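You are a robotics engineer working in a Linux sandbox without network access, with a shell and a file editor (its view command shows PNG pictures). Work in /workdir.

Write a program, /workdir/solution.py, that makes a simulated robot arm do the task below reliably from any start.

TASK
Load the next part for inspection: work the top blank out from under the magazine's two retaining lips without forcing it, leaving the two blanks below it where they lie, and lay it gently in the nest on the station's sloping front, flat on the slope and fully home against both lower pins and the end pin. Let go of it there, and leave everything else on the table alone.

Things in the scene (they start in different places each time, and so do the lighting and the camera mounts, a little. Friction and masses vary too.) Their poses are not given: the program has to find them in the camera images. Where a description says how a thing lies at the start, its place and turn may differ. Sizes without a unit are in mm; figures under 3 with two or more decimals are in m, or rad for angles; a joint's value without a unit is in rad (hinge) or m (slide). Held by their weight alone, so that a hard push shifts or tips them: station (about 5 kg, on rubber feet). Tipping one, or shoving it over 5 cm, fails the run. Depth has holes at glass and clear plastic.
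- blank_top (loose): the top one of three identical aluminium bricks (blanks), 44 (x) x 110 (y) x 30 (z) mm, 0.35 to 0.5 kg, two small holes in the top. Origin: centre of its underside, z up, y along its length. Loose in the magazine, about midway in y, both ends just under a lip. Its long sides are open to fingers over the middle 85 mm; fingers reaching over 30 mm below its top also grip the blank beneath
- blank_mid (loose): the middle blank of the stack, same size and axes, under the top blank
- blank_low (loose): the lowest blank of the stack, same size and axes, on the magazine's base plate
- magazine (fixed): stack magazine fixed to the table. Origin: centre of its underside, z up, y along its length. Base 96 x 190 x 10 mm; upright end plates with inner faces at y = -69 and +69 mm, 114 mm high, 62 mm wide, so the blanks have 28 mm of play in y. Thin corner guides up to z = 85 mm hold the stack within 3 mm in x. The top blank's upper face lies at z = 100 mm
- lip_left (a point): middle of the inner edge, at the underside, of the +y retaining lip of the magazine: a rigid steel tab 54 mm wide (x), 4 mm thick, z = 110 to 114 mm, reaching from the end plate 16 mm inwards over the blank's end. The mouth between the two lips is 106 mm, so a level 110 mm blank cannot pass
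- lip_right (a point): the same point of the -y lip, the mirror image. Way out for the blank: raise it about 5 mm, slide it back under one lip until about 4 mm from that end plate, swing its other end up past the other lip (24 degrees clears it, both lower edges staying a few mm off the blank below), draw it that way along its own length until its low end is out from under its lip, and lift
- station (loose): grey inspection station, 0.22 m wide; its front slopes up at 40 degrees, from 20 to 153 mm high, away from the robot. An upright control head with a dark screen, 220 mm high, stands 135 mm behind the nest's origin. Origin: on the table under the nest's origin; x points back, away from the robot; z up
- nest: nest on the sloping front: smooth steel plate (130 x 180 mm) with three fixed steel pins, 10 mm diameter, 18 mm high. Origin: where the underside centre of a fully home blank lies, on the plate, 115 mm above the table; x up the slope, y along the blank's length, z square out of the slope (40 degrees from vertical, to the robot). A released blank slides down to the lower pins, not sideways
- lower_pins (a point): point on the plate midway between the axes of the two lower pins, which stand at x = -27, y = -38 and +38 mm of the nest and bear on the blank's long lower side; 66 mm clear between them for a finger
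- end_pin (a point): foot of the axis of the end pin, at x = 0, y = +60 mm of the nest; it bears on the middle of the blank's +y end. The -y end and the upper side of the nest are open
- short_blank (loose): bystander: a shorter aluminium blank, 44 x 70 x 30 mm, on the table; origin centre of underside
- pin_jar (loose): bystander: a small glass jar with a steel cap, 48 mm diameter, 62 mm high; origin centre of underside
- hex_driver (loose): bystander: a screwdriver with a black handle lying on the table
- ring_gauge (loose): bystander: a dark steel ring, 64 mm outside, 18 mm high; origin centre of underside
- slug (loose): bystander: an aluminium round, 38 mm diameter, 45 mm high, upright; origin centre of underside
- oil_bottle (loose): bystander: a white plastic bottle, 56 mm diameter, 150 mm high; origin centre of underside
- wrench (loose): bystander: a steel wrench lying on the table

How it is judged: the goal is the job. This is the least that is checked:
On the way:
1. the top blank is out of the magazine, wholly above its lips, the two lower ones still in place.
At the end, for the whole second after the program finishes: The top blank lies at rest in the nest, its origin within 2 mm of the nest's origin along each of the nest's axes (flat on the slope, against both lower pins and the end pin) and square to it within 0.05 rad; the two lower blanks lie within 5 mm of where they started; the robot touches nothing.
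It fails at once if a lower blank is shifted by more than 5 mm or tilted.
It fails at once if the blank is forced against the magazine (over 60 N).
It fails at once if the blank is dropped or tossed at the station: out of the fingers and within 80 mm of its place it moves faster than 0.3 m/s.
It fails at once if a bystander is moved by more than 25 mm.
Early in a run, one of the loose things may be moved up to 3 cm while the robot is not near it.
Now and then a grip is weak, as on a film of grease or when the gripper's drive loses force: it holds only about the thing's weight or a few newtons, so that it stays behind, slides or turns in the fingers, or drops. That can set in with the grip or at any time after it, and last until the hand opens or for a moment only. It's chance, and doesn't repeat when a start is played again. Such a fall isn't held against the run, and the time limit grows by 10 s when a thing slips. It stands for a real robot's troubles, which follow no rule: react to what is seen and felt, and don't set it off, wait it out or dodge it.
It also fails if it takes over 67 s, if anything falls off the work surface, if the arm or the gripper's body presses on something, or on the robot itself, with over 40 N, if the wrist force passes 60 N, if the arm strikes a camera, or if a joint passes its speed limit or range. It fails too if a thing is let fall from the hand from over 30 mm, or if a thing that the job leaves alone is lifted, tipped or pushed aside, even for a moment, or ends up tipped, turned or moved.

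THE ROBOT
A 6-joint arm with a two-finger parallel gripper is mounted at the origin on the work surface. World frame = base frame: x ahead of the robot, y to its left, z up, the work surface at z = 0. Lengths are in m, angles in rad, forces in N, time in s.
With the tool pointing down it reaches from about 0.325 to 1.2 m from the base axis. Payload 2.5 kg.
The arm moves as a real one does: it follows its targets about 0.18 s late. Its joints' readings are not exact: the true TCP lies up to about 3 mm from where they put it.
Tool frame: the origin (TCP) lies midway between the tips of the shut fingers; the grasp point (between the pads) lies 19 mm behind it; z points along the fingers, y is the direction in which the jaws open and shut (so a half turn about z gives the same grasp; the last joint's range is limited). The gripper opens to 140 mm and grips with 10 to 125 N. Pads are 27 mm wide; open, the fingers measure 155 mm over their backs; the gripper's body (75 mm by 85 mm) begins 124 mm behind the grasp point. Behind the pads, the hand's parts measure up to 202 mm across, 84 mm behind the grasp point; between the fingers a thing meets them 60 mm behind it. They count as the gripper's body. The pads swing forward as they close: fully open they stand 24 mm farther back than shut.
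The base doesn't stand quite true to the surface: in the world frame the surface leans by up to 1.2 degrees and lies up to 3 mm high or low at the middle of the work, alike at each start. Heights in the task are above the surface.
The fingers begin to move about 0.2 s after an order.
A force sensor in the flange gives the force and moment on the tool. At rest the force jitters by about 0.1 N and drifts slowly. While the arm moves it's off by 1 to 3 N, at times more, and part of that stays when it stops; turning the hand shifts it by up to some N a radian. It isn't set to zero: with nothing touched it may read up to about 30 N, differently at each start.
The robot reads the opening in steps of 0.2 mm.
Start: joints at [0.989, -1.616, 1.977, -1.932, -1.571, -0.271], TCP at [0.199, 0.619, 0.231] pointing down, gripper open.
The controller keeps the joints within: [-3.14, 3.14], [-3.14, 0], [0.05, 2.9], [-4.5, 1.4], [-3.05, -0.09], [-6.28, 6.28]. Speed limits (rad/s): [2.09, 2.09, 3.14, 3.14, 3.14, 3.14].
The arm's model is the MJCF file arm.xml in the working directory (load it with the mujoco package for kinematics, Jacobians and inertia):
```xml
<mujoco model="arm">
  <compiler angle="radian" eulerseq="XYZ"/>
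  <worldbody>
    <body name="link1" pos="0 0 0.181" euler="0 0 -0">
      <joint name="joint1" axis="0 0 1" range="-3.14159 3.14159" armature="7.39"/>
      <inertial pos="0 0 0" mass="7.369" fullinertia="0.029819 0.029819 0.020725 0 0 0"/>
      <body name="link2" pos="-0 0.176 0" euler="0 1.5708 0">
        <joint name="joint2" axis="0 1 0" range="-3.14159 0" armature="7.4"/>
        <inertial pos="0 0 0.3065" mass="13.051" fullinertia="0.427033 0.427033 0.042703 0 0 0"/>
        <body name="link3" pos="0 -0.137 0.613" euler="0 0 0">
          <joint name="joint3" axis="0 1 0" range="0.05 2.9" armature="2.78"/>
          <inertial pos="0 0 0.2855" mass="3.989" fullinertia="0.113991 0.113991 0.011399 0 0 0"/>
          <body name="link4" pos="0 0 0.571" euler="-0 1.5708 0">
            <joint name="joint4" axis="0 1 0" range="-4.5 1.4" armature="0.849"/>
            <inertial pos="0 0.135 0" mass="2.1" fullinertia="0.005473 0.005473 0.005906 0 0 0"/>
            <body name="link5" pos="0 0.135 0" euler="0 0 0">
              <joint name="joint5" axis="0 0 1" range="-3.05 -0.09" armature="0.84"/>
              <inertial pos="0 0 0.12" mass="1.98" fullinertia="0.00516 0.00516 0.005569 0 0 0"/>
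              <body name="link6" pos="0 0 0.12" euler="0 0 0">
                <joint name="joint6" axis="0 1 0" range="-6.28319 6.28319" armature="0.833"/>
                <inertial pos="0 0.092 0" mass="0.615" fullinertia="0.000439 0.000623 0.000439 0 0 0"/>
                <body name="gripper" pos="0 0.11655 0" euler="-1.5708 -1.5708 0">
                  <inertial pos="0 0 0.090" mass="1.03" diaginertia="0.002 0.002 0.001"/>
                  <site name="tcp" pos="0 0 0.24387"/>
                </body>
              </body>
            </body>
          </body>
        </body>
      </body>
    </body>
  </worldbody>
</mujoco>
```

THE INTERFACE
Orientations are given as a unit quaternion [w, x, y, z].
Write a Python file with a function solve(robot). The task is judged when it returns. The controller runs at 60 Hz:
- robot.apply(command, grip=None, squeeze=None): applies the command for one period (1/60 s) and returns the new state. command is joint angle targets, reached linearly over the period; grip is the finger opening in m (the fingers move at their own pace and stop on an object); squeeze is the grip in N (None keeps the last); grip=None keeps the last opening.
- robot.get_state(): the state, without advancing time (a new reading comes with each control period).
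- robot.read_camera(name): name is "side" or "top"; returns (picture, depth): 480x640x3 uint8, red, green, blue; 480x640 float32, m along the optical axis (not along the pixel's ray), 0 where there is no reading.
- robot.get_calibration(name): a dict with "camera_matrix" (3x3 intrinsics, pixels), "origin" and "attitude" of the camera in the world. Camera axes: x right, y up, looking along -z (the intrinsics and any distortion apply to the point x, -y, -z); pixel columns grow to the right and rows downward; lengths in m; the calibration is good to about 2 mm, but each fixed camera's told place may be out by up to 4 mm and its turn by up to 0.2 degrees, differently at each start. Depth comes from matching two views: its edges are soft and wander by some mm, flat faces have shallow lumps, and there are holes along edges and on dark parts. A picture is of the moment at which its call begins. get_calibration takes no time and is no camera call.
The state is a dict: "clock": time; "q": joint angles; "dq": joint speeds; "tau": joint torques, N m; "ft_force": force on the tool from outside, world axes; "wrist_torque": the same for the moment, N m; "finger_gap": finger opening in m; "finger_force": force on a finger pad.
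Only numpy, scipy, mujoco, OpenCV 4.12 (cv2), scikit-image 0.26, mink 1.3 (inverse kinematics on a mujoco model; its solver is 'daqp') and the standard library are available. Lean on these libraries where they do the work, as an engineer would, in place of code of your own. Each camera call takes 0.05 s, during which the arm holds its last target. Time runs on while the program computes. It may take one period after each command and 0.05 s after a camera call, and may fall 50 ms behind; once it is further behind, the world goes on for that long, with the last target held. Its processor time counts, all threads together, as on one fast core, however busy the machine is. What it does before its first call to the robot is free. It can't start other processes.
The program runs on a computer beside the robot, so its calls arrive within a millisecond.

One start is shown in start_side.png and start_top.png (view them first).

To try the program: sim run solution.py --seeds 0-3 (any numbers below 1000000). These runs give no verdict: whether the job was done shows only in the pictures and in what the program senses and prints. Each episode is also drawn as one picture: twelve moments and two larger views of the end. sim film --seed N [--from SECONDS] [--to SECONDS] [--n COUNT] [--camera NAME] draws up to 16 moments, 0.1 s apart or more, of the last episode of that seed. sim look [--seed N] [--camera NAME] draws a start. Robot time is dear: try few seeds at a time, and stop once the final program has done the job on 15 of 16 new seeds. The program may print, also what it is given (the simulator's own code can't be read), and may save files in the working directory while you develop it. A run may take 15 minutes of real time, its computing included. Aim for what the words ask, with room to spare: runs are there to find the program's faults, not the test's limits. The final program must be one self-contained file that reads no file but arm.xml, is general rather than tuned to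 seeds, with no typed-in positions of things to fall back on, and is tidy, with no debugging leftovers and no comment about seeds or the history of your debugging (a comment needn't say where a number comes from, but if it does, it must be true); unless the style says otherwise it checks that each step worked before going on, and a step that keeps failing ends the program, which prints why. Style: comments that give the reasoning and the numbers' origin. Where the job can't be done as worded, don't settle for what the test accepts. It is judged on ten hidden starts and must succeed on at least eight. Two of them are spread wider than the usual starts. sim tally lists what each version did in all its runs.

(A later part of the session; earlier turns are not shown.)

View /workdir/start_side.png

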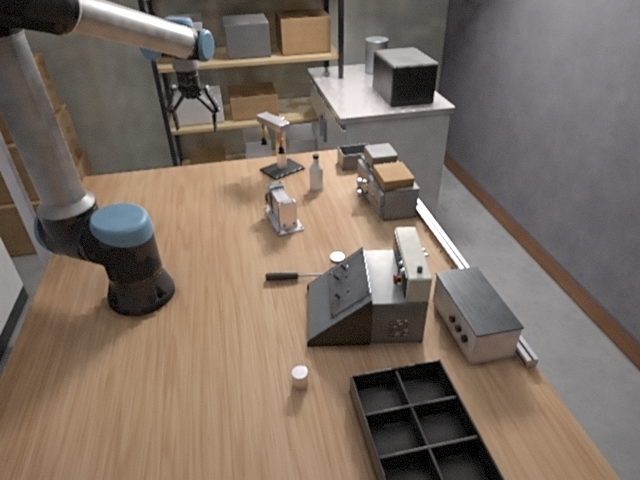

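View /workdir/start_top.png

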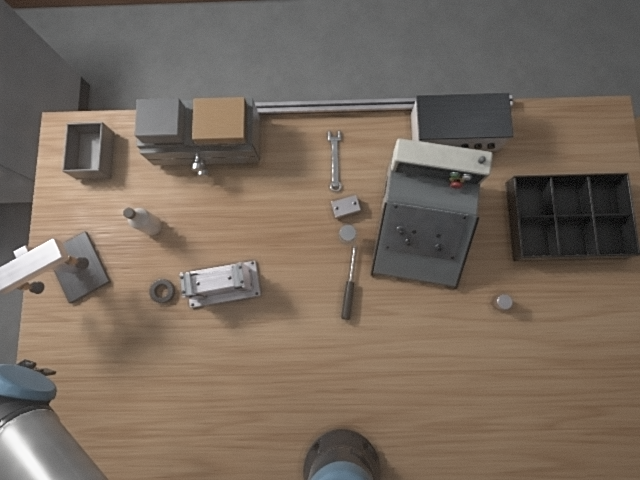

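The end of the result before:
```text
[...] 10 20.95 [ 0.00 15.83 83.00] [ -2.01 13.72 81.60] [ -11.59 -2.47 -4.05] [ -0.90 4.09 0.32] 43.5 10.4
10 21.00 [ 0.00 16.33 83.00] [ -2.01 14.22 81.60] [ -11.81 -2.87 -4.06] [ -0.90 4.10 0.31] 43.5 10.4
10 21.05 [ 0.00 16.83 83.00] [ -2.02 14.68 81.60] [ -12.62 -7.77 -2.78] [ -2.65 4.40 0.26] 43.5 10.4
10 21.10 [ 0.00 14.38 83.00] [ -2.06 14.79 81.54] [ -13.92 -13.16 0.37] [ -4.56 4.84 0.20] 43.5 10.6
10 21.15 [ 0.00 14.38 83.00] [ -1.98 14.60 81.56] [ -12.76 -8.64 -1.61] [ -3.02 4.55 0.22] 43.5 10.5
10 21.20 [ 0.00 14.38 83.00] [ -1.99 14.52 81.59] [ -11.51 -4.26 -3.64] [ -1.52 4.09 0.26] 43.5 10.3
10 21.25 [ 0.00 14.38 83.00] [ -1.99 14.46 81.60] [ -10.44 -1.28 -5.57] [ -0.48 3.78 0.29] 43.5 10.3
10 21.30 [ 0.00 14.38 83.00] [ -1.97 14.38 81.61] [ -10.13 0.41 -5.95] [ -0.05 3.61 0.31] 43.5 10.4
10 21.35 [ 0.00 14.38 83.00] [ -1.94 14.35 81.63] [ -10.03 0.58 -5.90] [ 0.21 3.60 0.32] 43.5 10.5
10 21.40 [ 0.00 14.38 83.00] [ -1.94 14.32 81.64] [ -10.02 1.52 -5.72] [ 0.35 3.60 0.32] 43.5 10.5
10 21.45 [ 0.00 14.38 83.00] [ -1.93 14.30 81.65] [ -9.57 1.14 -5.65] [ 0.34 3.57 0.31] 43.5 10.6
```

```bash
cd /workdir; cat > solution.py <<'E'
import cv2
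import mink
import mujoco
import numpy as np
from numpy.linalg import inv, norm
from scipy import ndimage
from scipy.spatial.transform import Rotation

MM = 1e-3
DT = 1 / 60
X, Y, Z = np.eye(3)

def pose(rotation=np.eye(3), position=(0, 0, 0)):
    T = np.eye(4)
    T[:3, :3], T[:3, 3] = rotation, position
    return T

def shift(x=0.0, y=0.0, z=0.0):
    return pose(position=(x, y, z))

def turn(axis, angle):
    return pose(Rotation.from_euler(axis, angle).as_matrix())

def transform(T, points):
    return np.asarray(points) @ T[:3, :3].T + T[:3, 3]

def blend(A, B, u):
    swing = Rotation.from_matrix(A[:3, :3].T @ B[:3, :3]).as_rotvec()
    return pose(A[:3, :3] @ Rotation.from_rotvec(u * swing).as_matrix(), (1 - u) * A[:3, 3] + u * B[:3, 3])

WIDTH, LENGTH, HEIGHT = 44 * MM, 110 * MM, 30 * MM
SLOPE = np.radians(40)
NEST_IN_STATION = shift(z=115 * MM) @ turn("y", -SLOPE)
HAND_DOWN = pose([[0, 1, 0], [1, 0, 0], [0, 0, -1]])
GRASP = shift(z=5 * MM) @ HAND_DOWN
MAGAZINE_MARKS = MM * np.array([(a * x, b * y, z) for x, y, z in ((41.3, 86, 11), (18, 72, 115)) for a in (-1, 1) for b in (-1, 1)])
NEST_MARKS = MM * np.array([(x, y, 0) for x in (-55.5, 59) for y in (-78.3, 86)] + [(0, -30, 0), (0, 30, 0)])

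class Trouble(Exception):
    pass

class View:
    def __init__(self, robot, name, offset=np.zeros(3), frames=3):
        pictures, depths = zip(*(robot.read_camera(name) for _ in range(frames)))
        calibration = robot.get_calibration(name)
        self.K = calibration["camera_matrix"]
        self.camera = pose(Rotation.from_quat(calibration["attitude"], scalar_first=True).as_matrix(), calibration["origin"] + offset)
        readings = np.count_nonzero(depths, axis=0)
        self.valid = readings > frames / 2
        self.depth = np.sum(depths, axis=0) / np.maximum(readings, 1)
        rows, columns = np.indices(self.depth.shape)
        rays = np.dstack([(columns - self.K[0, 2]) / self.K[0, 0], (self.K[1, 2] - rows) / self.K[1, 1], -np.ones(rows.shape)])
        self.points = transform(self.camera, rays * self.depth[..., None])
        self.grey = np.log(np.mean(pictures, axis=(0, 3), dtype=np.float32) + 8)
        self.spots = cv2.GaussianBlur(cv2.morphologyEx(self.grey, cv2.MORPH_BLACKHAT, cv2.getStructuringElement(cv2.MORPH_ELLIPSE, (7, 7))), (0, 0), 0.8)

    def sample(self, image, points):
        x, y, z = np.moveaxis(transform(inv(self.camera), points), -1, 0)
        return ndimage.map_coordinates(image, [self.K[1, 2] + self.K[1, 1] * y / z, self.K[0, 2] - self.K[0, 0] * x / z], order=1)

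    def seen_from(self, frame):
        return transform(inv(frame), self.points)

def find_table(view):
    p = view.points[::3, ::3][view.valid[::3, ::3]]
    p = p[(abs(p[:, 2]) < 0.03) & (norm(p[:, :2], axis=1) > 0.2) & (norm(p[:, :2], axis=1) < 1.0)]
    A = np.c_[p[:, :2], np.ones(len(p))]
    keep = np.ones(len(p), bool)
    for band in (10 * MM, 5 * MM, 4 * MM, 4 * MM):
        c = np.linalg.lstsq(A[keep], p[keep, 2], rcond=None)[0]
        keep = abs(A @ c - p[:, 2]) < band
    return pose(Rotation.align_vectors([[-c[0], -c[1], 1]], [Z])[0].as_matrix(), (0, 0, c[2]))

def fit_marks(view, frame, marks):
    best = np.zeros(3)
    for span, count in (((12 * MM, 12 * MM, 0.07), 21j), ((1.5 * MM, 1.5 * MM, 0.015), 13j)):
        trials = best + np.mgrid[-1:1:count, -1:1:count, -1:1:count].reshape(3, -1).T * span
        flat = (trials[:, :1] + 1j * trials[:, 1:2]) + np.exp(1j * trials[:, 2:]) * (marks[:, 0] + 1j * marks[:, 1])
        points = np.dstack([flat.real, flat.imag, np.broadcast_to(marks[:, 2], flat.shape)])
        darkness = view.sample(view.spots, transform(frame, points))
        i = np.sqrt(np.maximum(darkness, 0)).sum(axis=1).argmax()
        best = trials[i]
    print("marks", (best*[1e3,1e3,57.3]).round(1), darkness[i].round(2))
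    return frame @ shift(*best[:2]) @ turn("z", best[2]), np.count_nonzero(darkness[i] > 0.15)

def find_magazine(view, table):
    points = view.seen_from(table)
    labels, _ = ndimage.label(view.valid & (points[..., 2] > 80 * MM))
    for label in np.flatnonzero(np.bincount(labels.ravel())[1:] > 300) + 1:
        p = points[labels == label]
        if not 105 * MM < np.percentile(p[:, 2], 95) < 125 * MM:
            continue
        p = p[p[:, 2] > 92 * MM, :2]
        centre, sides, _ = cv2.minAreaRect(p.astype(np.float32))
        if 130 * MM < max(sides) < 190 * MM and 45 * MM < min(sides) < 85 * MM:
            along = np.linalg.eigh(np.cov(p.T))[1][:, 1]
            along *= np.copysign(1, along[1])
            rough = table @ shift(*centre) @ turn("z", np.arctan2(-along[0], along[1]))
            magazine, seen = fit_marks(view, rough, MAGAZINE_MARKS)
            if seen >= 5:
                return magazine
    return None

def find_nest(view, table):
    points = view.seen_from(table)
    weight = view.valid.astype(float)
    smooth = cv2.GaussianBlur(points * weight[..., None], (0, 0), 2) / np.maximum(cv2.GaussianBlur(weight, (0, 0), 2), 1e-3)[..., None]
    normals = np.cross(*np.gradient(smooth, axis=(0, 1)))
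    lean = np.arctan2(norm(normals[..., :2], axis=-1), abs(normals[..., 2]))
    sloping = view.valid & (abs(lean - SLOPE) < 0.2) & (points[..., 2] > 25 * MM) & (points[..., 2] < 150 * MM)
    sloping = ndimage.binary_opening(ndimage.binary_closing(sloping), iterations=4)
    if not sloping.any():
        return None
    labels, _ = ndimage.label(sloping)
    p = points[view.valid & (labels == np.bincount(labels[sloping]).argmax())]
    centre = p.mean(axis=0)
    normal = np.linalg.eigh(np.cov(p.T))[1][:, 0]
    normal *= np.sign(normal[2])
    station = shift(*centre[:2]) @ turn("z", np.arctan2(-normal[1], -normal[0])) @ shift((NEST_IN_STATION[2, 3] - centre[2]) / np.tan(SLOPE) - 3 * MM)
    p = transform(inv(station @ NEST_IN_STATION), points[view.valid])
    p = p[(abs(p[:, 2]) < 10 * MM) & (abs(p[:, 0] + 30 * MM) < 60 * MM) & (abs(p[:, 1]) < 150 * MM)]
    if len(p) < 1000:
        return None
    station = table @ station @ shift(y=np.percentile(p[:, 1], [2, 98]).mean())
    station, seen = fit_marks(view, station, transform(NEST_IN_STATION, NEST_MARKS))
    return station @ NEST_IN_STATION if seen >= 5 else None

class Arm:
    SPEED_LIMITS = np.array([2.09, 2.09, 3.14, 3.14, 3.14, 3.14])
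    LEVER = 0.36

    def __init__(self, robot):
        model = mujoco.MjModel.from_xml_path("arm.xml")
        self.goal, self.actual = mink.Configuration(model), mink.Configuration(model)
        self.task = mink.FrameTask("tcp", "site", position_cost=1, orientation_cost=1)
        self.limits = [mink.ConfigurationLimit(model)]
        self.robot = robot
        self.state = robot.get_state()
        self.goal.update(self.state["q"])
        self.target = self.where()
        self.opening, self.squeeze = None, None
        self.holding = False
        self.zero = self.wrench()

    def where(self):
        self.actual.update(self.state["q"])
        return self.actual.get_transform_frame_to_world("tcp", "site").as_matrix()

    def wrench(self):
        return np.r_[self.state["ft_force"], self.state["wrist_torque"]]

    def step(self, target=None):
        before = self.goal.q
        if target is not None:
            self.task.set_target(mink.SE3.from_matrix(target))
            for _ in range(2):
                self.goal.integrate_inplace(mink.solve_ik(self.goal, [self.task], 1, "daqp", 1e-9, limits=self.limits), 1)
            self.target = target
        periods = 1 + int(np.max(abs(self.goal.q - before) / (0.8 * self.SPEED_LIMITS * DT)))
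        for q in np.linspace(before, self.goal.q, periods + 1)[1:]:
            self.state = self.robot.apply(q, grip=self.opening, squeeze=self.squeeze)
        if self.holding and self.state["finger_gap"] < WIDTH - 4 * MM:
            self.holding = False
            raise Trouble("the blank slipped out of the fingers")

    def wait(self, seconds):
        for _ in range(round(seconds / DT)):
            self.step()

    def settle(self):
        for _ in range(40):
            if np.max(abs(self.state["dq"])) < 0.005 and norm(self.where()[:3, 3] - self.target[:3, 3]) < 0.5 * MM:
                break
            self.step()
        readings = []
        for _ in range(6):
            self.step()
            readings.append(self.wrench())
        return np.mean(readings, axis=0)

    def tare(self):
        self.zero = self.settle()

    def force(self):
        force, moment = np.split(self.wrench() - self.zero, 2)
        axis = self.target[:3, 2]
        return axis * (force @ axis) + np.cross(moment, axis) / self.LEVER

    def follow(self, path, seconds, limit=None):
        for u in np.linspace(0, 1, round(seconds / DT) + 1)[1:]:
            self.step(path(u * u * (3 - 2 * u)))
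            if limit and norm(self.force()) > limit:
                self.step(self.where())
                raise Trouble("the hand met something")

    def move(self, target, speed=0.3, limit=None):
        start = self.target
        distance = norm(target[:3, 3] - start[:3, 3])
        angle = Rotation.from_matrix(start[:3, :3].T @ target[:3, :3]).magnitude()
        self.follow(lambda u: blend(start, target, u), 0.25 + max(distance / speed, angle / 0.7), limit)

    def touch(self, direction, reach, threshold=1.5, speed=10 * MM, back=0.5 * MM):
        self.tare()
        start = self.target
        for distance in np.arange(0, reach + 0.2 * speed, speed * DT):
            self.step(shift(*direction * distance) @ start)
            if -self.force() @ direction > threshold:
                travel = (self.where() - start)[:3, 3] @ direction
                self.step(shift(*direction * (travel - back)) @ start)
                return shift(*direction * travel) @ start
        raise Trouble("nothing felt where something should be")

    def fingers(self, opening, squeeze=20, wait=True):
        self.opening, self.squeeze, self.holding = opening, squeeze, False
        for _ in range(70 if wait else 0):
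            if abs(self.state["finger_gap"] - opening) < 1 * MM:
                break
            self.step()

    def grip(self):
        self.fingers(0.0, wait=False)
        self.wait(0.45)
        self.squeeze = 60
        self.wait(0.2)
        if abs(self.state["finger_gap"] - WIDTH) > 3 * MM:
            raise Trouble("the fingers did not close on the blank")
        self.holding = True

class Job:
    def __init__(self, robot):
        self.robot, self.arm = robot, Arm(robot)
        self.first = View(robot, "top")
        self.table = find_table(self.first)
        self.magazine = find_magazine(self.first, self.table)
        self.nest = find_nest(self.first, self.table)
        self.offset = np.zeros(3)

    def say(self, *a):
        print(f"{self.arm.state['clock']:.1f}", *a)

    def feel_magazine(self):
        arm, seen = self.arm, self.magazine
        def at(x, y, z):
            return self.magazine @ shift(x * MM, y * MM, z * MM) @ HAND_DOWN
        def correct(axis, contact, expected):
            self.magazine = self.magazine @ shift(*axis * ((inv(self.magazine) @ contact)[:3, 3] @ axis - expected * MM))
        axes = seen[:3, :3].T
        arm.fingers(88 * MM, wait=False)
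        arm.move(at(0, 69, 260), 0.4)
        arm.move(at(0, 69, 130))
        arm.move(at(0, 69, 92), 0.08, limit=15)
        correct(X, arm.touch(axes[0], 26 * MM, speed=12 * MM, back=3 * MM), (88 - 62) / 2)
        arm.move(at(0, 25, 114), 0.1)
        arm.fingers(0.0)
        correct(Z, arm.touch(-axes[2], 28 * MM, threshold=2.5, back=5 * MM), 100)
        correct(Y, arm.touch(axes[1], 28 * MM, speed=12 * MM, back=3 * MM), 53 - 13.5)
        self.offset = (self.magazine - seen)[:3, 3]
        self.table = shift(*self.offset) @ self.table
        self.nest = shift(*self.offset) @ self.nest
        self.say("offset", (self.offset / MM).round(1))

    def extract(self):
        arm = self.arm
        side = -np.sign((inv(self.magazine) @ self.nest)[1, 3])
        M = self.magazine
        arm.fingers(62 * MM, wait=False)
        arm.move(M @ shift(z=105 * MM) @ HAND_DOWN, 0.1)
        arm.fingers(62 * MM)
        arm.move(M @ shift(z=70 * MM) @ GRASP, 0.08, limit=15)
        empty = arm.settle()
        arm.grip()
        arm.move(M @ shift(z=75 * MM) @ GRASP, 0.03)
        self.say("weight", (empty - arm.settle()).round(2))
        contact = arm.touch(side * M[:3, 1], 29 * MM, back=4 * MM)
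        self.grasp = grasp = inv(M @ shift(0, side * 14 * MM, 75 * MM)) @ contact
        self.say("weight", (empty - arm.settle()).round(2), "grasp", (grasp[:3, 3] / MM).round(1))
        def swung(u):
            angle = np.radians(24) * u
            corner = shift(0, side * (65 * MM - HEIGHT * np.sin(angle)), (75 - 1.5 * u) * MM)
            return M @ corner @ turn("x", -side * angle) @ shift(y=-side * LENGTH / 2)
        arm.tare()
        arm.follow(lambda u: swung(u) @ grasp, 1.8, limit=10)
        drawn = swung(1) @ shift(y=-side * 22 * MM)
        arm.move(drawn @ grasp, 0.03, limit=10)
        arm.move(shift(*M[:3, 2] * 55 * MM) @ drawn @ grasp, 0.07, limit=10)
        self.say("weight", (empty - arm.settle()).round(2))

    def place(self):
        arm, grasp = self.arm, self.grasp
        nest = find_nest(View(self.robot, "top", self.offset), self.table)
        self.say("nest moved", None if nest is None else ((inv(self.nest) @ nest)[:3, 3] / MM).round(1))
        N = self.nest = self.nest if nest is None else nest
        def at(x, y, z):
            return N @ shift(x * MM, y * MM, z * MM) @ grasp
        def rel(c):
            return ((inv(N) @ c @ inv(grasp))[:3, 3] / MM).round(1)
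        arm.move(shift(z=0.04) @ arm.target)
        arm.move(at(8, -8, 90))
        arm.move(at(8, -8, 45))
        arm.tare()
        View(self.robot, "top", frames=2), View(self.robot, "side", frames=2)
        arm.move(at(8, -8, 8), 0.04, limit=8)
        self.say("plate", rel(arm.touch(-N[:3, 2], 18 * MM, threshold=2.5, speed=7 * MM, back=1 * MM)))
        self.say("pins", rel(arm.touch(-N[:3, 0], 18 * MM, speed=8 * MM, back=1 * MM)))
        c = arm.touch(N[:3, 1], 18 * MM, speed=8 * MM, back=0.3 * MM)
        self.say("end", rel(c))
        arm.move(shift(*N[:3, :3] @ [-0.5 * MM, 0, -0.7 * MM]) @ arm.target)
        self.say(((arm.settle() - arm.zero)[:3] @ N[:3, :3]).round(1))
        home = c @ inv(grasp) @ shift(-1 * MM, 0, -1 * MM)
        arm.fingers(60 * MM)
        arm.move(home @ shift(z=45 * MM) @ HAND_DOWN, 0.1)
        arm.fingers(0, wait=False)
        arm.move(home @ shift(0, -76 * MM, 45 * MM) @ HAND_DOWN, 0.15)
        arm.move(home @ shift(0, -76 * MM, 10 * MM) @ HAND_DOWN, 0.08, limit=10)
        c = arm.touch(N[:3, 1], 20 * MM, threshold=4, speed=6 * MM, back=5 * MM)
        self.say("push", ((inv(home) @ c)[:3, 3] / MM).round(1))
        arm.move(home @ shift(0, -76 * MM, 80 * MM) @ HAND_DOWN, 0.15)
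        arm.settle()
        View(self.robot, "top", frames=2), View(self.robot, "side", frames=2)
        arm.move(self.magazine @ shift(z=0.3) @ HAND_DOWN)
        arm.settle()
        View(self.robot, "top")

def solve(robot):
    job = Job(robot)
    try:
        job.feel_magazine()
        job.extract()
        job.place()
    except Trouble as e:
        job.say("Stopped:", e)
        job.arm.wait(1)
        View(robot, "top"), View(robot, "side")
E
cat > wrap.txt <<'E'

import pickle as _pk, os as _os, time as _t
class _Rec:
    def __init__(s, r):
        s.r = r; s.name = 'data/r%04d.log' % (int(_t.time()*1000) % 10000); s.f = open(s.name, 'wb', buffering=0); print(s.name)
        s.f.write(_pk.dumps(('cal', {c: r.get_calibration(c) for c in ('top', 'side')})))
    def apply(s, q, grip=None, squeeze=None):
        st = s.r.apply(q, grip=grip, squeeze=squeeze); s.f.write(_pk.dumps(('s', dict(st, qc=q, grip=grip, sq=squeeze)))); return st
    def read_camera(s, n):
        x = s.r.read_camera(n); s.f.write(_pk.dumps(('c', n, s.r.get_state()['clock'], x))); return x
    def __getattr__(s, k): return getattr(s.r, k)
_solve = solve
def solve(robot): _solve(_Rec(robot))
E
cat solution.py wrap.txt > dev.py; sim run dev.py --seeds 0-1
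```

```text
seed 0: ran (42.28 s, 0.18 s of it while the program computed)
  peaks (forces smoothed over 0.04 s; joint_speed as a share of its limit): {'wrist_N': 20.71, 'joint_speed': 0.64}
  printed:
    data/r8660.log
    marks [ 1.7 -3.8  0.4] [0.66 0.65 0.62 0.07 0.38 0.49 0.43 0.56]
    marks [-0.3 -1.2 -0.5] [0.42 0.43 0.58 0.53 0.61 0.6 ]
    9.4 offset [-6.1 -1.9 -0.3]
    12.9 weight [-0.09 -0.16  4.84 -0.   -0.    0.  ]
    16.1 weight [-0.41  0.01  4.89  0.    0.02  0.  ] grasp [0.  0.6 5. ]
    21.5 weight [ 0.2   0.47  7.02 -1.73  0.53 -0.01]
    marks [-0.3 -2.1 -0.4] [0.42 0.46 0.53 0.54 0.7  0.68]
    21.5 nest moved [  0.5 -17.2  -0.4]
    28.3 plate [ 8.  -8.  -0.1]
    30.0 pins [ 1.4 -8.   0.9]
    32.2 end [2.4 1.8 0.9]
    32.7 [ 0.6 -1.5  1.2]
    37.1 push [  0.  -68.4  10. ]
seed 1: ran (42.36 s, 0.16 s of it while the program computed)
  peaks (forces smoothed over 0.04 s; joint_speed as a share of its limit): {'wrist_N': 10.35, 'joint_speed': 0.52}
  printed:
    data/r8660.log
    marks [-2.9  0.5  0.5] [0.44 0.37 0.02 0.48 0.45 0.53 0.54 0.52]
    marks [-1.4  1.  -0.7] [0.34 0.27 0.37 0.4  0.62 0.68]
    10.2 offset [ 1.5 -6.5 -1.2]
    13.7 weight [ 0.   -0.08  4.63 -0.01 -0.    0.  ]
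    16.8 weight [ 0.18 -0.1   4.4  -0.01 -0.01  0.  ] grasp [-0.   1.3  5. ]
    21.8 weight [-0.33  0.7   5.65  1.52  0.41  0.02]
    marks [-1.4  1.  -0.4] [0.31 0.24 0.37 0.32 0.58 0.62]
    21.8 nest moved [ 17.8  -9.2 -15. ]
    28.8 plate [ 8.  -8.  -1.9]
    30.7 pins [ 0.2 -8.  -0.9]
    32.6 end [ 1.2 -0.7 -0.9]
    33.1 [ 1.  -0.4  0.8]
    37.4 push [  0.  -68.4  10. ]
seed 0 drawn, picture: /workdir/pics/film_10_0.png
seed 1 drawn, picture: /workdir/pics/film_10_1.png
2 run
```

View /workdir/pics/film_10_1.png

```bash
cd /workdir; sed -i "s/(int(_t.time()\*1000) % 10000)/int(r.get_calibration('top')['origin'][0]*1e7 % 10000)/" wrap.txt; cat solution.py wrap.txt > dev.py; rm data/r*.log; sim run dev.py --seeds 2-5; sim tally
```

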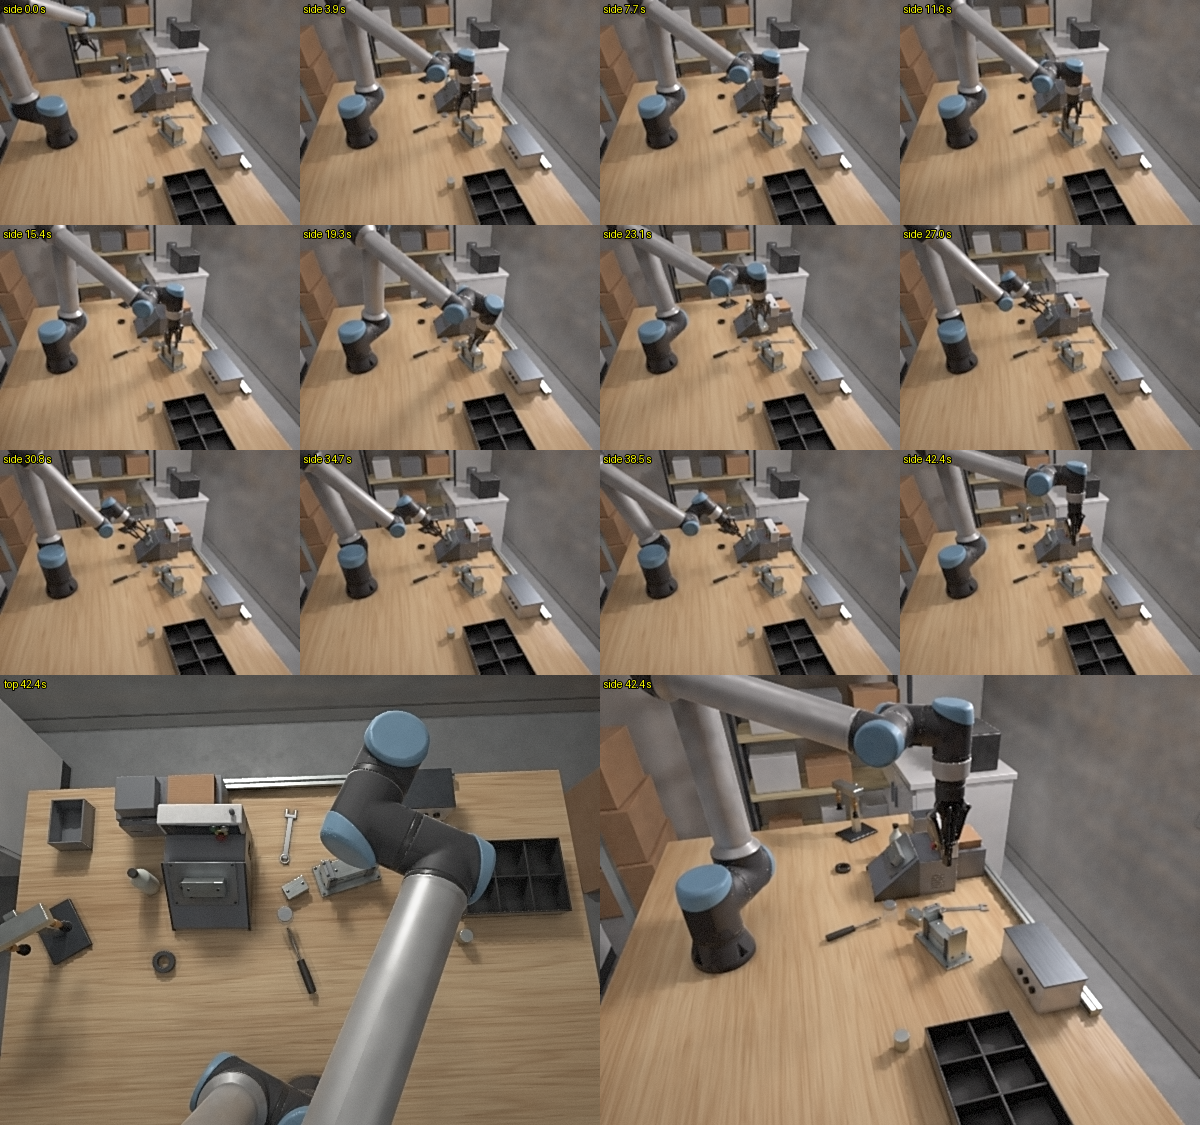

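```text
seed 2: ran (40.38 s, 0.28 s of it while the program computed)
  peaks (forces smoothed over 0.04 s; joint_speed as a share of its limit): {'wrist_N': 20.81, 'joint_speed': 0.63}
  printed:
    data/r3473.log
    marks [-2.4 -4.1  0.3] [0.57 0.64 0.51 0.16 0.43 0.63 0.4  0.56]
    marks [-0.7 -2.1  0. ] [0.45 0.46 0.52 0.42 0.59 0.44]
    10.1 offset [-5.6 -0.5 -6. ]
    13.2 weight [-0.07 -0.07  3.74 -0.01 -0.01  0.  ]
    15.4 weight [ 0.08 -0.45  3.42  0.   -0.01 -0.  ] grasp [-0.   0.3  5. ]
    19.8 weight [ 0.04 -0.29  3.78 -1.35  0.32  0.  ]
    marks [-0.2 -3.4 -0.6] [0.45 0.4  0.47 0.54 0.66 0.46]
    19.8 nest moved [10.2 12.8 -8.6]
    26.4 plate [ 8.  -8.   0.1]
    28.4 pins [-0.3 -8.   1.1]
    30.3 end [ 0.7 -0.2  1.1]
    30.8 [-0.1 -0.2  1.3]
    35.2 push [  0.  -68.2  10. ]
seed 3: ran (41.68 s, 0.27 s of it while the program computed)
  peaks (forces smoothed over 0.04 s; joint_speed as a share of its limit): {'wrist_N': 12.02, 'joint_speed': 0.61}
  printed:
    data/r6082.log
    marks [-1.2  0.5 -0.9] [0.59 0.62 0.44 0.64 0.41 0.58 0.64 0.61]
    marks [-0.3 -1.4 -0.8] [0.47 0.52 0.47 0.47 0.53 0.54]
    11.1 offset [-3.2  3.4 -1.7]
    14.6 weight [-0.24 -0.2   4.87  0.01 -0.01  0.  ]
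    17.6 weight [-0.13  0.01  4.57 -0.01 -0.   -0.  ] grasp [ 0.  -1.2  5. ]
    21.9 weight [-0.45  0.16  4.26  1.56  0.35  0.03]
    marks [-0.9  0.5 -0.7] [0.51 0.53 0.46 0.5  0.52 0.57]
    21.9 nest moved [ 14.7 -11.6 -12.3]
    28.6 plate [ 8.  -8.   0.1]
    30.2 pins [ 1.5 -8.   1.1]
    31.9 end [ 2.5 -2.3  1.1]
    32.5 [ 0.8 -0.2  0.2]
    36.9 push [  0.  -68.2  10. ]
seed 4: ran (41.5 s, 0.28 s of it while the program computed)
  peaks (forces smoothed over 0.04 s; joint_speed as a share of its limit): {'wrist_N': 23.75, 'joint_speed': 0.66}
  printed:
    data/r3160.log
    marks [-1.4  0.2 -0.4] [0.68 0.65 0.15 0.66 0.43 0.57 0.58 0.61]
    marks [ 0.7  0.2 -0.4] [0.46 0.48 0.47 0.45 0.51 0.56]
    10.8 offset [0.1 3.4 4.7]
    14.1 weight [-0.04 -0.14  4.61 -0.   -0.    0.  ]
    16.5 weight [ 0.55  0.5   4.48  0.01 -0.02  0.01] grasp [-0.  -1.1  5. ]
    20.9 weight [ 0.04  0.43  5.61  1.6   0.28 -0.12]
    marks [ 1.  -1.4 -0.7] [0.48 0.42 0.43 0.41 0.58 0.47]
    20.9 nest moved [ 12.6 -12.3 -10.6]
    27.9 plate [ 8.  -8.   0.9]
    29.9 pins [-0.8 -8.   1.9]
    31.4 end [ 0.2 -3.6  1.9]
    31.9 [ 0.9 -0.3  0.5]
    36.4 push [  0.  -68.2  10. ]
seed 5: ran (40.72 s, 0.27 s of it while the program computed)
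  peaks (forces smoothed over 0.04 s; joint_speed as a share of its limit): {'wrist_N': 12.45, 'joint_speed': 0.6}
  printed:
    data/r6015.log
    marks [-2.6 -0.7 -0.4] [0.58 0.56 0.13 0.64 0.54 0.6  0.47 0.45]
    marks [-1.9 -0.5 -0.5] [0.41 0.44 0.48 0.51 0.54 0.6 ]
    10.8 offset [-0.6 -0.3 -3.9]
    14.0 weight [-0.09  0.06  4.36 -0.01  0.01 -0.  ]
    16.1 weight [ 0.23 -0.07  4.16 -0.02 -0.01  0.01] grasp [0.  1.3 5. ]
    20.4 weight [-0.36  1.94  4.1   1.73  0.37 -0.09]
    marks [-1.4  1.  -0.1] [0.32 0.44 0.5  0.51 0.59 0.57]
    20.4 nest moved [-19.3  12.8  16.2]
    27.2 plate [ 8.  -8.  -0.5]
    29.1 pins [ 0.3 -8.   0.5]
    31.0 end [ 1.3 -0.3  0.5]
    31.5 [1.1 0.  0.2]
    36.0 push [ -0.  -68.1  10. ]
seed 2 drawn, picture: /workdir/pics/film_14_2.png
seed 3 drawn, picture: /workdir/pics/film_14_3.png
seed 4 drawn, picture: /workdir/pics/film_14_4.png
seed 5 drawn, picture: /workdir/pics/film_14_5.png
4 run
version 1, grab.py: 6 runs, on seeds 0-5; peak wrist force 0 N, highest fall 0 mm, largest shift of a thing to be left alone 0 mm
version 2, e1.py: 1 runs, on seeds 0; peak wrist force 61 N, highest fall 0 mm, largest shift of a thing to be left alone 0 mm
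version 3, e1.py: 1 runs, on seeds 0; peak wrist force 48 N, highest fall 0 mm, largest shift of a thing to be left alone 0 mm
version 4, dev.py: 2 runs, on seeds 0-1; peak wrist force 21 N, highest fall 0 mm, largest shift of a thing to be left alone 0 mm
version 5, dev.py: 4 runs, on seeds 2-5; peak wrist force 24 N, highest fall 0 mm, largest shift of a thing to be left alone 0 mm
The program as it stands hasn't run.
```

```bash
cd /workdir; cat > rl.py <<'E'
import pickle,numpy as np,cv2,sys,glob
import solution as S
np.set_printoptions(suppress=True,linewidth=200,precision=2)
def rd(fn):
    f=open(fn,'rb');st=[];cams=[];cal=None;last=None
    while 1:
        try:r=pickle.load(f)
        except Exception:break
        if r[0]=='cal':cal=r[1]
        elif r[0]=='s':st.append(r[1]);last=None
        else:
            if last==r[1]: cams[-1]['f'].append(r[3])
            else: cams.append(dict(n=r[1],t=r[2],f=[r[3]],s=st[-1] if st else None))
            last=r[1]
    return cal,st,cams
class Fake:
    def __init__(s,cal,c): s.cal=cal;s.c=c;s.i=-1
    def read_camera(s,n): s.i+=1;return s.c['f'][s.i%len(s.c['f'])]
    def get_calibration(s,n): return s.cal[n]
import mujoco
m=mujoco.MjModel.from_xml_path('arm.xml');d=mujoco.MjData(m)
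def fk(q):
    d.qpos[:]=q;mujoco.mj_kinematics(m,d);return S.pose(d.site_xmat[0].reshape(3,3),d.site_xpos[0])
def px(v,p):
    x,y,z=S.transform(np.linalg.inv(v.camera),p).T;return np.stack([v.K[0,2]-v.K[0,0]*x/z,v.K[1,2]+v.K[1,1]*y/z],-1)
def crop(v,img,p,h=60,k=4):
    u,w=px(v,p).astype(int);u=np.clip(u,h,640-h);w=np.clip(w,h,480-h);s=np.s_[w-h:w+h,u-h:u+h]
    H=cv2.applyColorMap(np.clip((v.points[s][...,2]-p[2]+.06)/.15*255,0,255).astype('u1'),cv2.COLORMAP_TURBO);H[~v.valid[s]]=0
    return np.vstack([cv2.resize(img[s][...,::-1],None,fx=k,fy=k,interpolation=2),cv2.resize(H,None,fx=k,fy=k,interpolation=0)])
E
cat > a1.py <<'E'
from rl import *
rows=[]
for fn in sorted(glob.glob('data/r*.log')):
    cal,st,cams=rd(fn);F=np.array([s['ft_force'] for s in st]);F-=F[0];n=np.linalg.norm(F,axis=1)
    print(fn,[(round(st[i]['clock'],1),round(n[i])) for i in range(len(n)) if n[i]>7 and n[i]==n[max(0,i-20):i+20].max()], 'q range',np.min([s['q'] for s in st],0),np.max([s['q'] for s in st],0))
    print([(round(s['finger_gap']*1e3,1),round(s['finger_force'])) for s in st[700:2000:60]])
    r=[]
    for c in cams[1:]:
        v=S.View(Fake(cal,c),c['n']);p=fk(c['s']['q'])[:3,3] if c is not cams[-1] else fk(cams[2]['s']['q'])[:3,3]
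        r.append(crop(v,c['f'][0][0],p,55,3))
    rows.append(np.hstack(r))
cv2.imwrite('pics/a.png',np.vstack(rows[:3]))
E
python a1.py
```

View /workdir/pics/a.png

```text
data/r3160.log [(6.0, 13), (8.6, 15), (10.8, 17), (12.8, 10), (16.1, 7), (21.3, 7), (22.4, 8), (22.9, 7), (23.9, 7), (27.9, 31), (31.4, 8), (36.4, 8)] q range [-0.91 -2.12  1.96 -3.25 -1.57 -2.7 ] [ 0.99 -1.43  2.69 -1.6  -1.15 -0.27]
[(62.0, 0), (41.5, 62), (41.5, 61), (41.5, 61), (41.5, 61), (41.5, 61), (41.5, 61), (41.5, 61), (41.5, 61), (41.5, 61), (41.5, 61), (41.5, 61), (41.5, 61), (41.5, 61), (41.5, 61), (41.5, 61), (41.5, 61), (41.5, 61), (41.5, 61), (41.5, 61), (60.0, 0), (0.0, 0)]
data/r3473.log [(4.7, 13), (8.3, 14), (10.1, 12), (12.2, 8), (15.0, 11), (26.5, 30)] q range [-1.09 -2.01  1.98 -3.11 -1.94 -2.34] [ 0.99 -1.5   2.63 -1.78 -1.03 -0.27]
[(52.1, 0), (41.5, 60), (41.5, 60), (41.5, 60), (41.5, 60), (41.5, 60), (41.5, 60), (41.5, 60), (41.5, 60), (41.5, 60), (41.5, 61), (41.5, 61), (41.5, 61), (41.5, 61), (41.5, 63), (41.5, 61), (41.5, 61), (41.5, 61), (41.5, 61), (60.0, 0), (0.0, 0), (0.0, 0)]
data/r6015.log [(5.5, 14), (8.9, 14), (10.8, 13), (12.8, 19), (15.7, 7), (20.8, 7), (22.5, 8), (23.0, 8), (24.1, 7), (24.5, 8), (25.6, 7), (26.4, 7), (26.8, 7), (27.3, 20), (27.7, 7), (28.3, 7), (28.8, 7), (29.5, 7), (30.4, 7), (31.1, 10), (36.0, 9)] q range [-0.73 -2.15  1.98 -3.25 -1.62 -2.56] [ 0.99 -1.6   2.71 -1.62 -1.2  -0.27]
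[(62.0, 0), (41.5, 62), (41.5, 61), (41.5, 61), (41.5, 61), (41.5, 61), (41.5, 61), (41.5, 61), (41.5, 61), (41.5, 61), (41.5, 61), (41.5, 61), (41.5, 61), (41.5, 61), (41.5, 61), (41.5, 61), (41.5, 61), (41.5, 61), (41.5, 61), (41.5, 61), (60.0, 0), (0.0, 0)]
data/r6082.log [(5.6, 16), (8.8, 15), (11.1, 13), (17.2, 10), (28.6, 17)] q range [-0.78 -2.09  1.98 -3.24 -1.57 -2.62] [ 0.99 -1.49  2.7  -1.62 -1.17 -0.27]
[(62.0, 0), (43.8, 2), (41.5, 61), (41.5, 61), (41.5, 61), (41.5, 61), (41.5, 61), (41.5, 61), (41.5, 61), (41.5, 61), (41.5, 61), (41.5, 61), (41.5, 61), (41.5, 61), (41.5, 61), (41.5, 61), (41.5, 61), (41.5, 61), (41.5, 61), (41.5, 61), (41.5, 61), (60.0, 0)]
```

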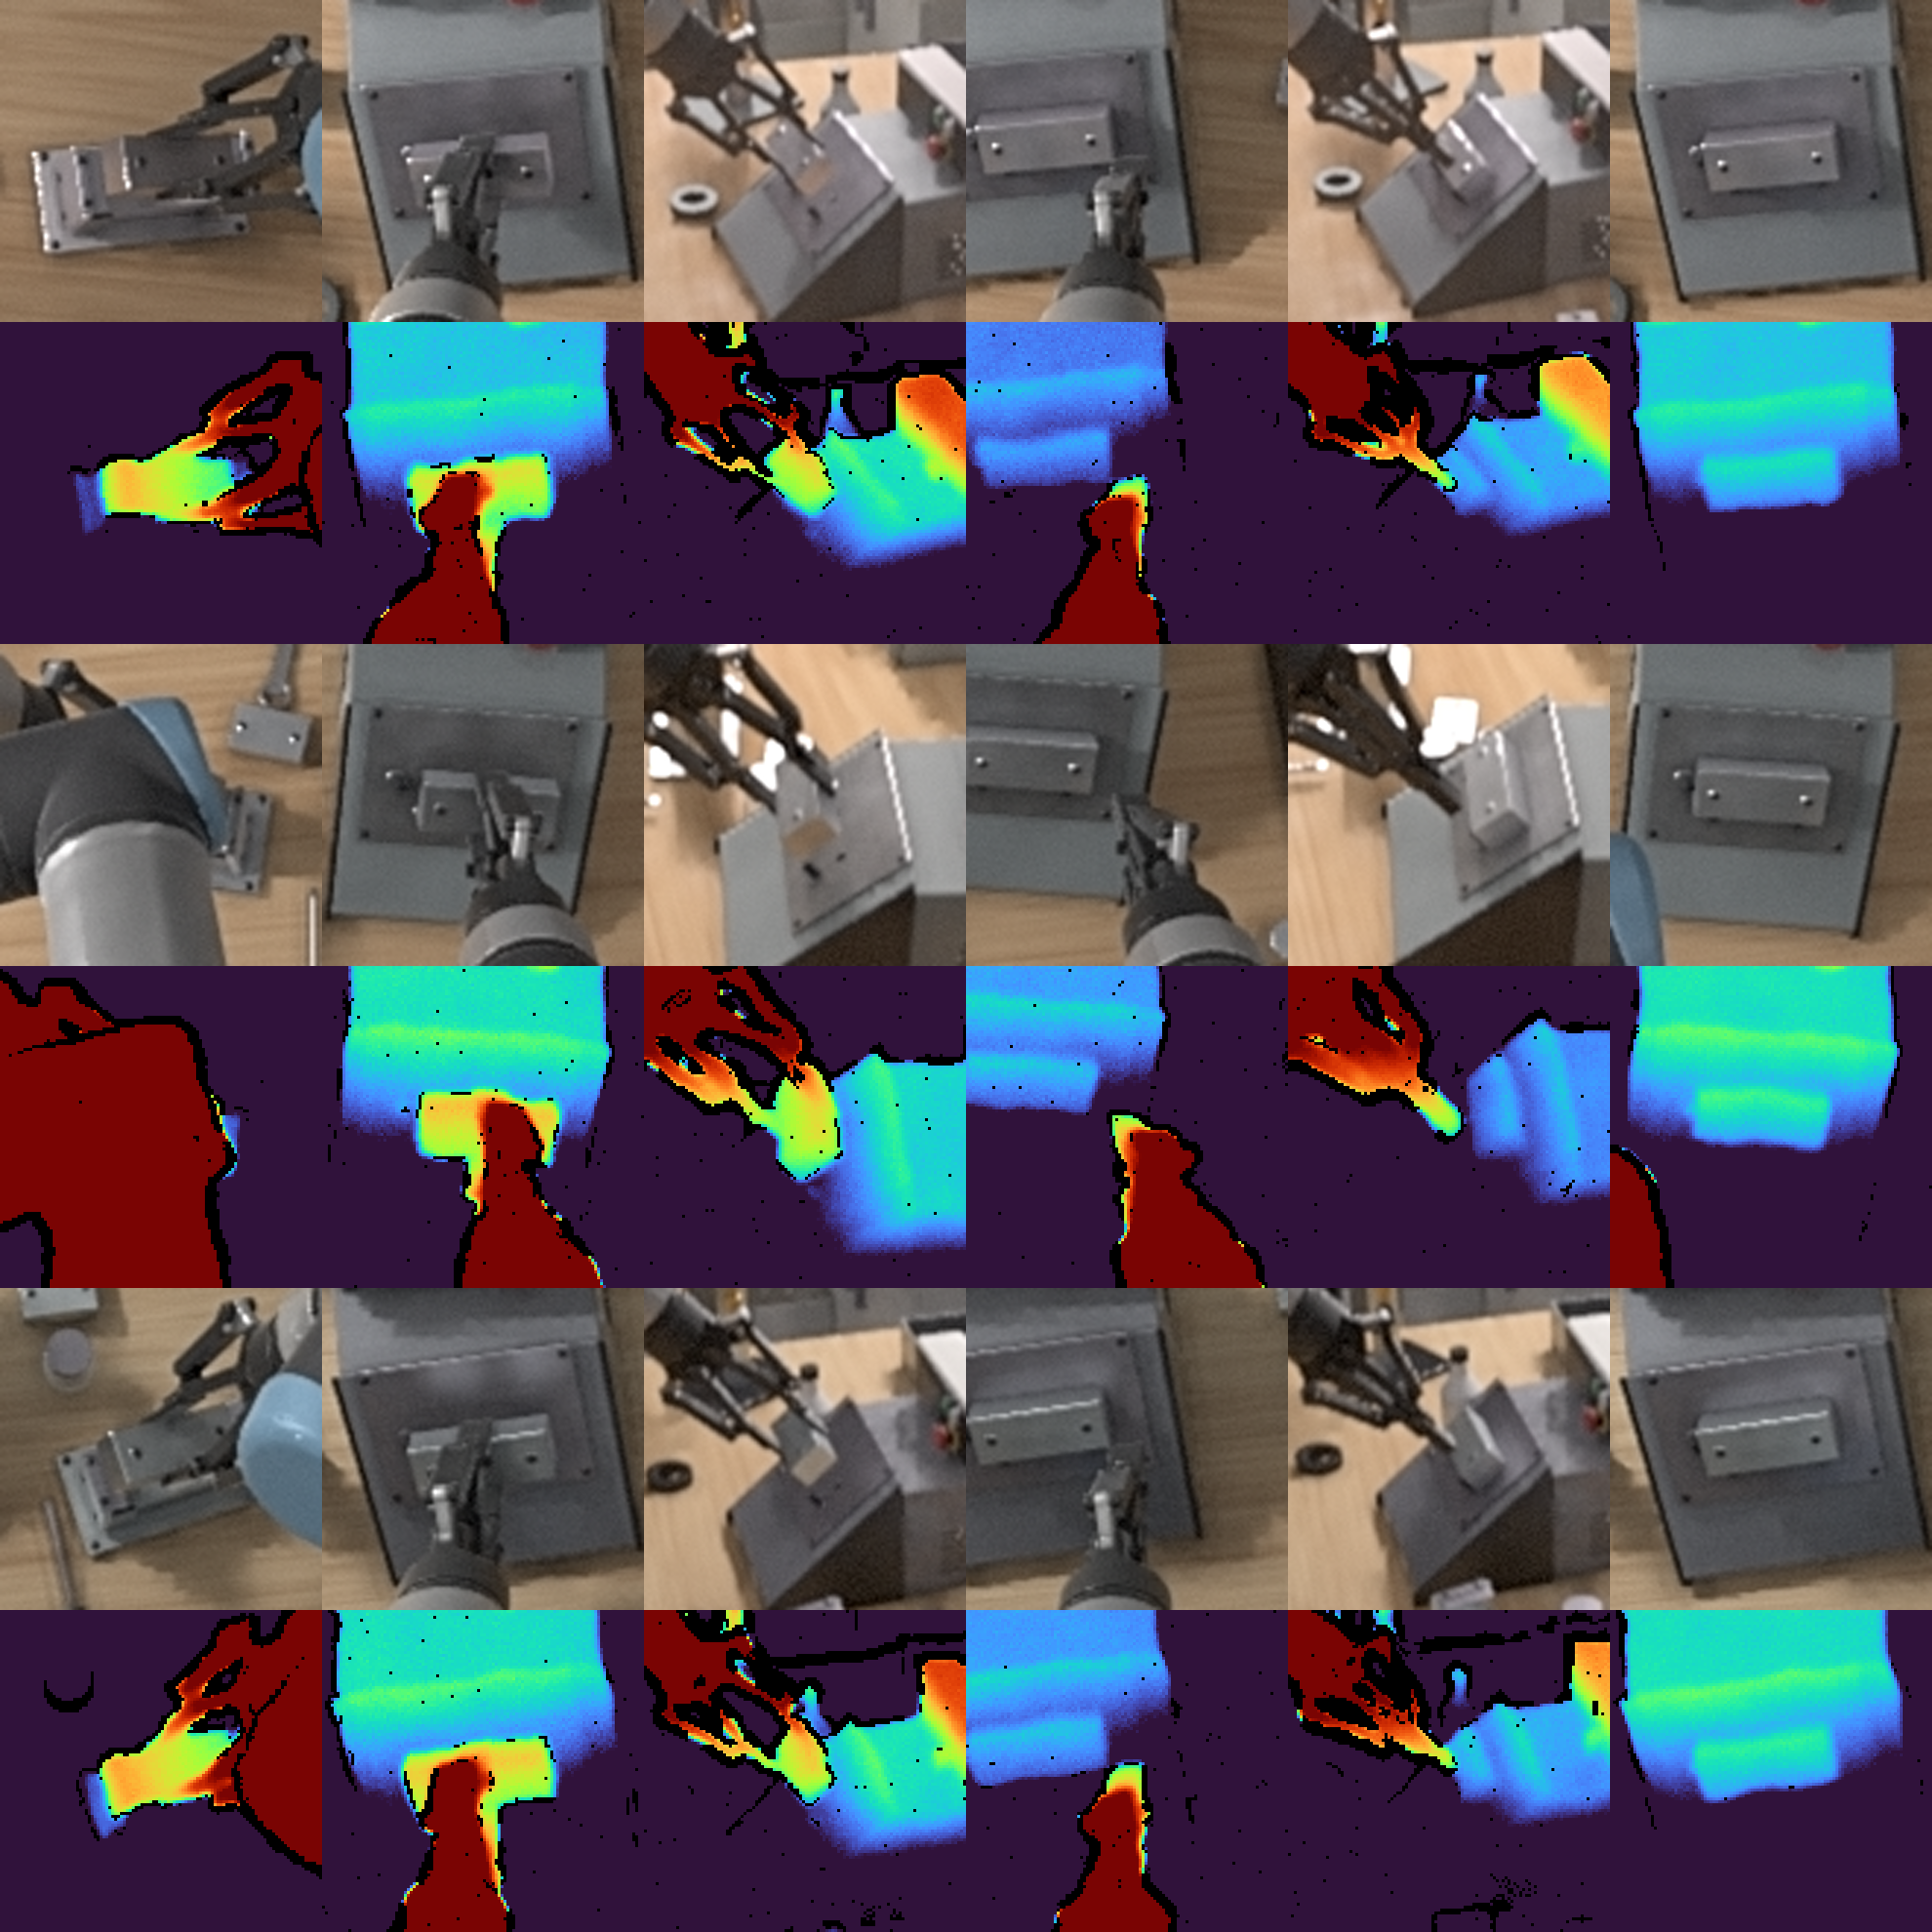

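```bash
cd /workdir; cat > a2.py <<'E'
from rl import *
from solution import *
import time
from scipy.optimize import differential_evolution
cal,st,cams=rd('data/r3473.log')
for s in st:
    if 26.3<s['clock']<26.75: print('%.3f'%s['clock'],(fk(s['qc'])[:3,3]-fk(s['q'])[:3,3])@fk(s['q'])[:3,2]*1e3,(s['ft_force']-st[0]['ft_force'])@fk(s['q'])[:3,2],s['finger_force'])
qc=np.array([s['qc'] for s in st]);q=np.array([s['q'] for s in st])
from scipy.signal import lfilter
best=[]
for dl in range(0,7):
  for a in np.arange(.0,.95,.02):
    for b in np.arange(0,a+.001,.04):
        x=np.r_[np.repeat(qc[:1],dl,0),qc[:len(qc)-dl]]-qc[0];y=lfilter([1-b],[1,-b],lfilter([1-a],[1,-a],x,axis=0),axis=0)
        best.append((np.std(y+qc[0]-q),dl,a,b))
print(sorted(best)[:3])
def fit_blank(view, frame, span):
    xs, ys = np.linspace(-19, 19, 5), np.linspace(-52, 52, 14)
    face = MM*np.array([(x, y, 15) for x in xs for y in ys])
    rim = MM*np.array([(x, y, 15) for x in (-28, 28) for y in ys] + [(x, y, 15) for x in xs for y in (-61, 61)]*2)
    probes=np.r_[face,rim]
    depth=view.depth[tuple(ndimage.distance_transform_edt(~view.valid,return_distances=False,return_indices=True))]
    def gaps(p):
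        R=Rotation.from_rotvec(p[3:].T).as_matrix()
        pts=transform(frame,probes@R.transpose(0,2,1)+p[:3].T[:,None])
        return view.sample(depth,pts)+transform(inv(view.camera),pts)[...,2]
    def cost(p):
        g=gaps(p);near=1/(1+(g/(5*MM))**2);n=len(face)
        return (near[:,n:].sum(1)*.5+((1-near)*(g>0))[:,:n].sum(1)-near[:,:n].sum(1))/n
    r=differential_evolution(cost,[(-s,s) for s in span],vectorized=True,updating='deferred',polish=False,rng=0,maxiter=80,tol=.002,popsize=20)
    g=gaps(r.x[:,None])[0,:len(face)]
    return frame@pose(Rotation.from_rotvec(r.x[3:]).as_matrix(),r.x[:3]),np.mean(abs(g)<5*MM),np.mean(g>8*MM),r.nit
offs={'3473':([-5.6,-.5,-6],.3),'6082':([-3.2,3.4,-1.7],-1.2),'3160':([.1,3.4,4.7],-1.1),'6015':([-.6,-.3,-3.9],1.3)}
for k,(o,gy) in offs.items():
    cal,st,cams=rd(f'data/r{k}.log');o=np.array(o)*MM
    V=[View(Fake(cal,c),c['n'],o) for c in cams];T=find_table(V[0]);M=find_magazine(V[0],T);N=find_nest(V[1],T)
    B=fk(cams[2]['s']['q'])@inv(shift(y=gy*MM)@GRASP)
    for nm,v,F,span in(('hand',V[2],B@shift(z=.015),(0,.03,.025,.8,0,0)),('mag',V[0],M@shift(z=.085),(.015,.045,.03,.7,.1,.5)),('nest',V[4],N@shift(z=.015),(.04,.06,.012,.3,.3,.6)),('nest2',V[4],N@shift(z=.015),(.015,.015,.012,.1,.0,.1)),('emptymag',V[-1],M@shift(z=.112),(.015,.045,.03,.7,.1,.5)),('emptynest',V[1],N@shift(z=.02),(.04,.06,.01,.3,.3,.6))):
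        t=time.time();P,a,b,n=fit_blank(v,F,span);D=inv(F)@P
        print(k,nm,D[:3,3]*1e3,Rotation.from_matrix(D[:3,:3]).as_rotvec(degrees=True),'%.2f %.2f'%(a,b),n,'%.2fs'%(time.time()-t))
E
python a2.py | grep -v marks
```

```text
26.308 1.0819029299449652 1.3279870094102695 60.536764016347036
26.325 1.075435944548291 0.9974325806144507 60.5363298871012
26.342 1.0829707196638636 1.7877854962103725 60.53654808297665
26.358 1.0770707744945864 1.591804728317908 60.537149429573276
26.375 1.073641019702579 0.9084865635719948 60.53663708115806
26.392 1.0800540157252005 -0.7759838702530151 60.714263599585934
26.408 1.0922440098110682 -3.2892537477168715 60.988831242240025
26.425 -1.1003312887389465 -8.515375821163135 61.53836837063608
26.442 -1.1844064610208231 -19.91031948155019 62.589552998542786
26.458 -1.2466673318109875 -28.98189146537735 63.27310502529144
26.475 -1.2536495677226474 -27.514548457380826 63.26516568660736
26.492 -1.1969755717417816 -17.059335162655184 62.238242626190186
26.508 -1.1200764597057273 -7.305632108695219 61.34732744030165
26.525 -1.045876587822057 -3.518202127688328 60.995963187448616
26.542 -0.9553762876285805 -1.4240592701145067 60.80462926009666
26.558 -0.8501312295859517 0.08767527374914152 60.648963625684615
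26.575 -0.7723473625291137 1.7596457121770805 60.54286158439879
26.592 -0.6788435562395263 1.5600220693553744 60.52056782952846
26.608 -0.6008369281421535 1.7290717304312708 60.51924608792504
26.625 -0.5337605851360377 1.525158000074135 60.5185081198384
26.642 -0.4690425740023342 1.8533436749019963 60.517501920924985
26.658 -0.4143403373187629 1.5682923628538106 60.512895397872484
26.675 -0.36069624145064244 1.5908384494349481 60.517671562421356
26.692 -0.3249073424938374 1.479106115474151 60.52043506366317
26.708 -0.294577996442177 1.6864461680217462 60.52050213516907
26.725 -0.2657595648325885 1.3622174364459494 60.52079263636017
26.742 -0.2477048408664862 1.5799897369759468 60.52005746094352
[(np.float64(0.00023842346569638632), 5, np.float64(0.84), np.float64(0.16)), (np.float64(0.0002832495805146274), 5, np.float64(0.84), np.float64(0.2)), (np.float64(0.00028945998143799353), 4, np.float64(0.84), np.float64(0.56))]
3473 hand [ 0.    2.39 -3.4 ] [2.41 0.   0.  ] 0.44 0.04 38 0.09s
3473 mag [-0.85  5.49 -1.44] [-0.68  5.32 -4.33] 0.86 0.06 43 0.14s
3473 nest [ 2.42  0.35 -3.37] [ 1.19 -2.92 -2.73] 0.99 0.00 50 0.15s
3473 nest2 [ 2.06  1.45 -3.37] [ 0.58 -0.   -1.27] 0.97 0.00 26 0.08s
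3473 emptymag [12.15  1.69 27.65] [-30.69  -0.37  18.92] 0.01 0.00 80 0.25s
3473 emptynest [  8.8   10.77 -10.  ] [-17.13 -17.08  26.08] 0.11 0.84 80 0.25s
6082 hand [ 0.   -1.75 -2.08] [ 3.11 -0.   -0.  ] 0.43 0.14 29 0.07s
6082 mag [ 3.86 -8.57 -1.35] [-1.71  2.35  4.45] 0.77 0.17 62 0.22s
6082 nest [ 4.98  1.85 -1.86] [ 0.96 -6.56  1.06] 0.90 0.01 48 0.17s
6082 nest2 [ 4.25  1.92 -2.59] [ 1.52 -0.    0.71] 0.90 0.04 31 0.10s
6082 emptymag [-6.29 38.09 12.03] [-11.79  -3.22 -19.02] 0.01 0.00 80 0.26s
6082 emptynest [-28.96  31.39  -9.98] [-17.15  17.19 -33.84] 0.11 0.86 80 0.27s
3160 hand [ 0.    3.12 -2.88] [-2.85  0.   -0.  ] 0.37 0.07 33 0.08s
3160 mag [-3.18 -4.13 -2.23] [2.42 5.25 4.18] 0.87 0.11 48 0.17s
3160 nest [ 2.19  0.52 -2.15] [-4.12 -5.87  0.57] 0.87 0.00 47 0.17s
3160 nest2 [ 2.08 -0.41 -2.26] [-3.45 -0.   -0.38] 0.86 0.01 32 0.10s
3160 emptymag [  5.15  30.45 -28.05] [20.61 -2.17  5.79] 0.24 0.01 80 0.27s
3160 emptynest [-7.28 -1.06 -9.93] [ 17.18 -17.17 -29.42] 0.11 0.83 76 0.26s
6015 hand [ 0.    2.64 -3.05] [-1.39  0.   -0.  ] 0.40 0.09 41 0.09s
6015 mag [ 2.21 -3.04 -1.04] [0.76 0.5  0.63] 0.77 0.17 47 0.17s
6015 nest [ 2.42  2.9  -2.27] [-2.15  1.25 -0.39] 0.99 0.01 38 0.14s
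6015 nest2 [ 2.56  2.93 -2.1 ] [-1.91 -0.   -0.14] 0.99 0.01 26 0.09s
6015 emptymag [ 7.44 41.24 29.96] [  7.79  -0.36 -28.51] 0.01 0.00 80 0.29s
6015 emptynest [ 0.09 12.81 -9.97] [-17.18 -17.17  25.55] 0.10 0.90 80 0.29s
```

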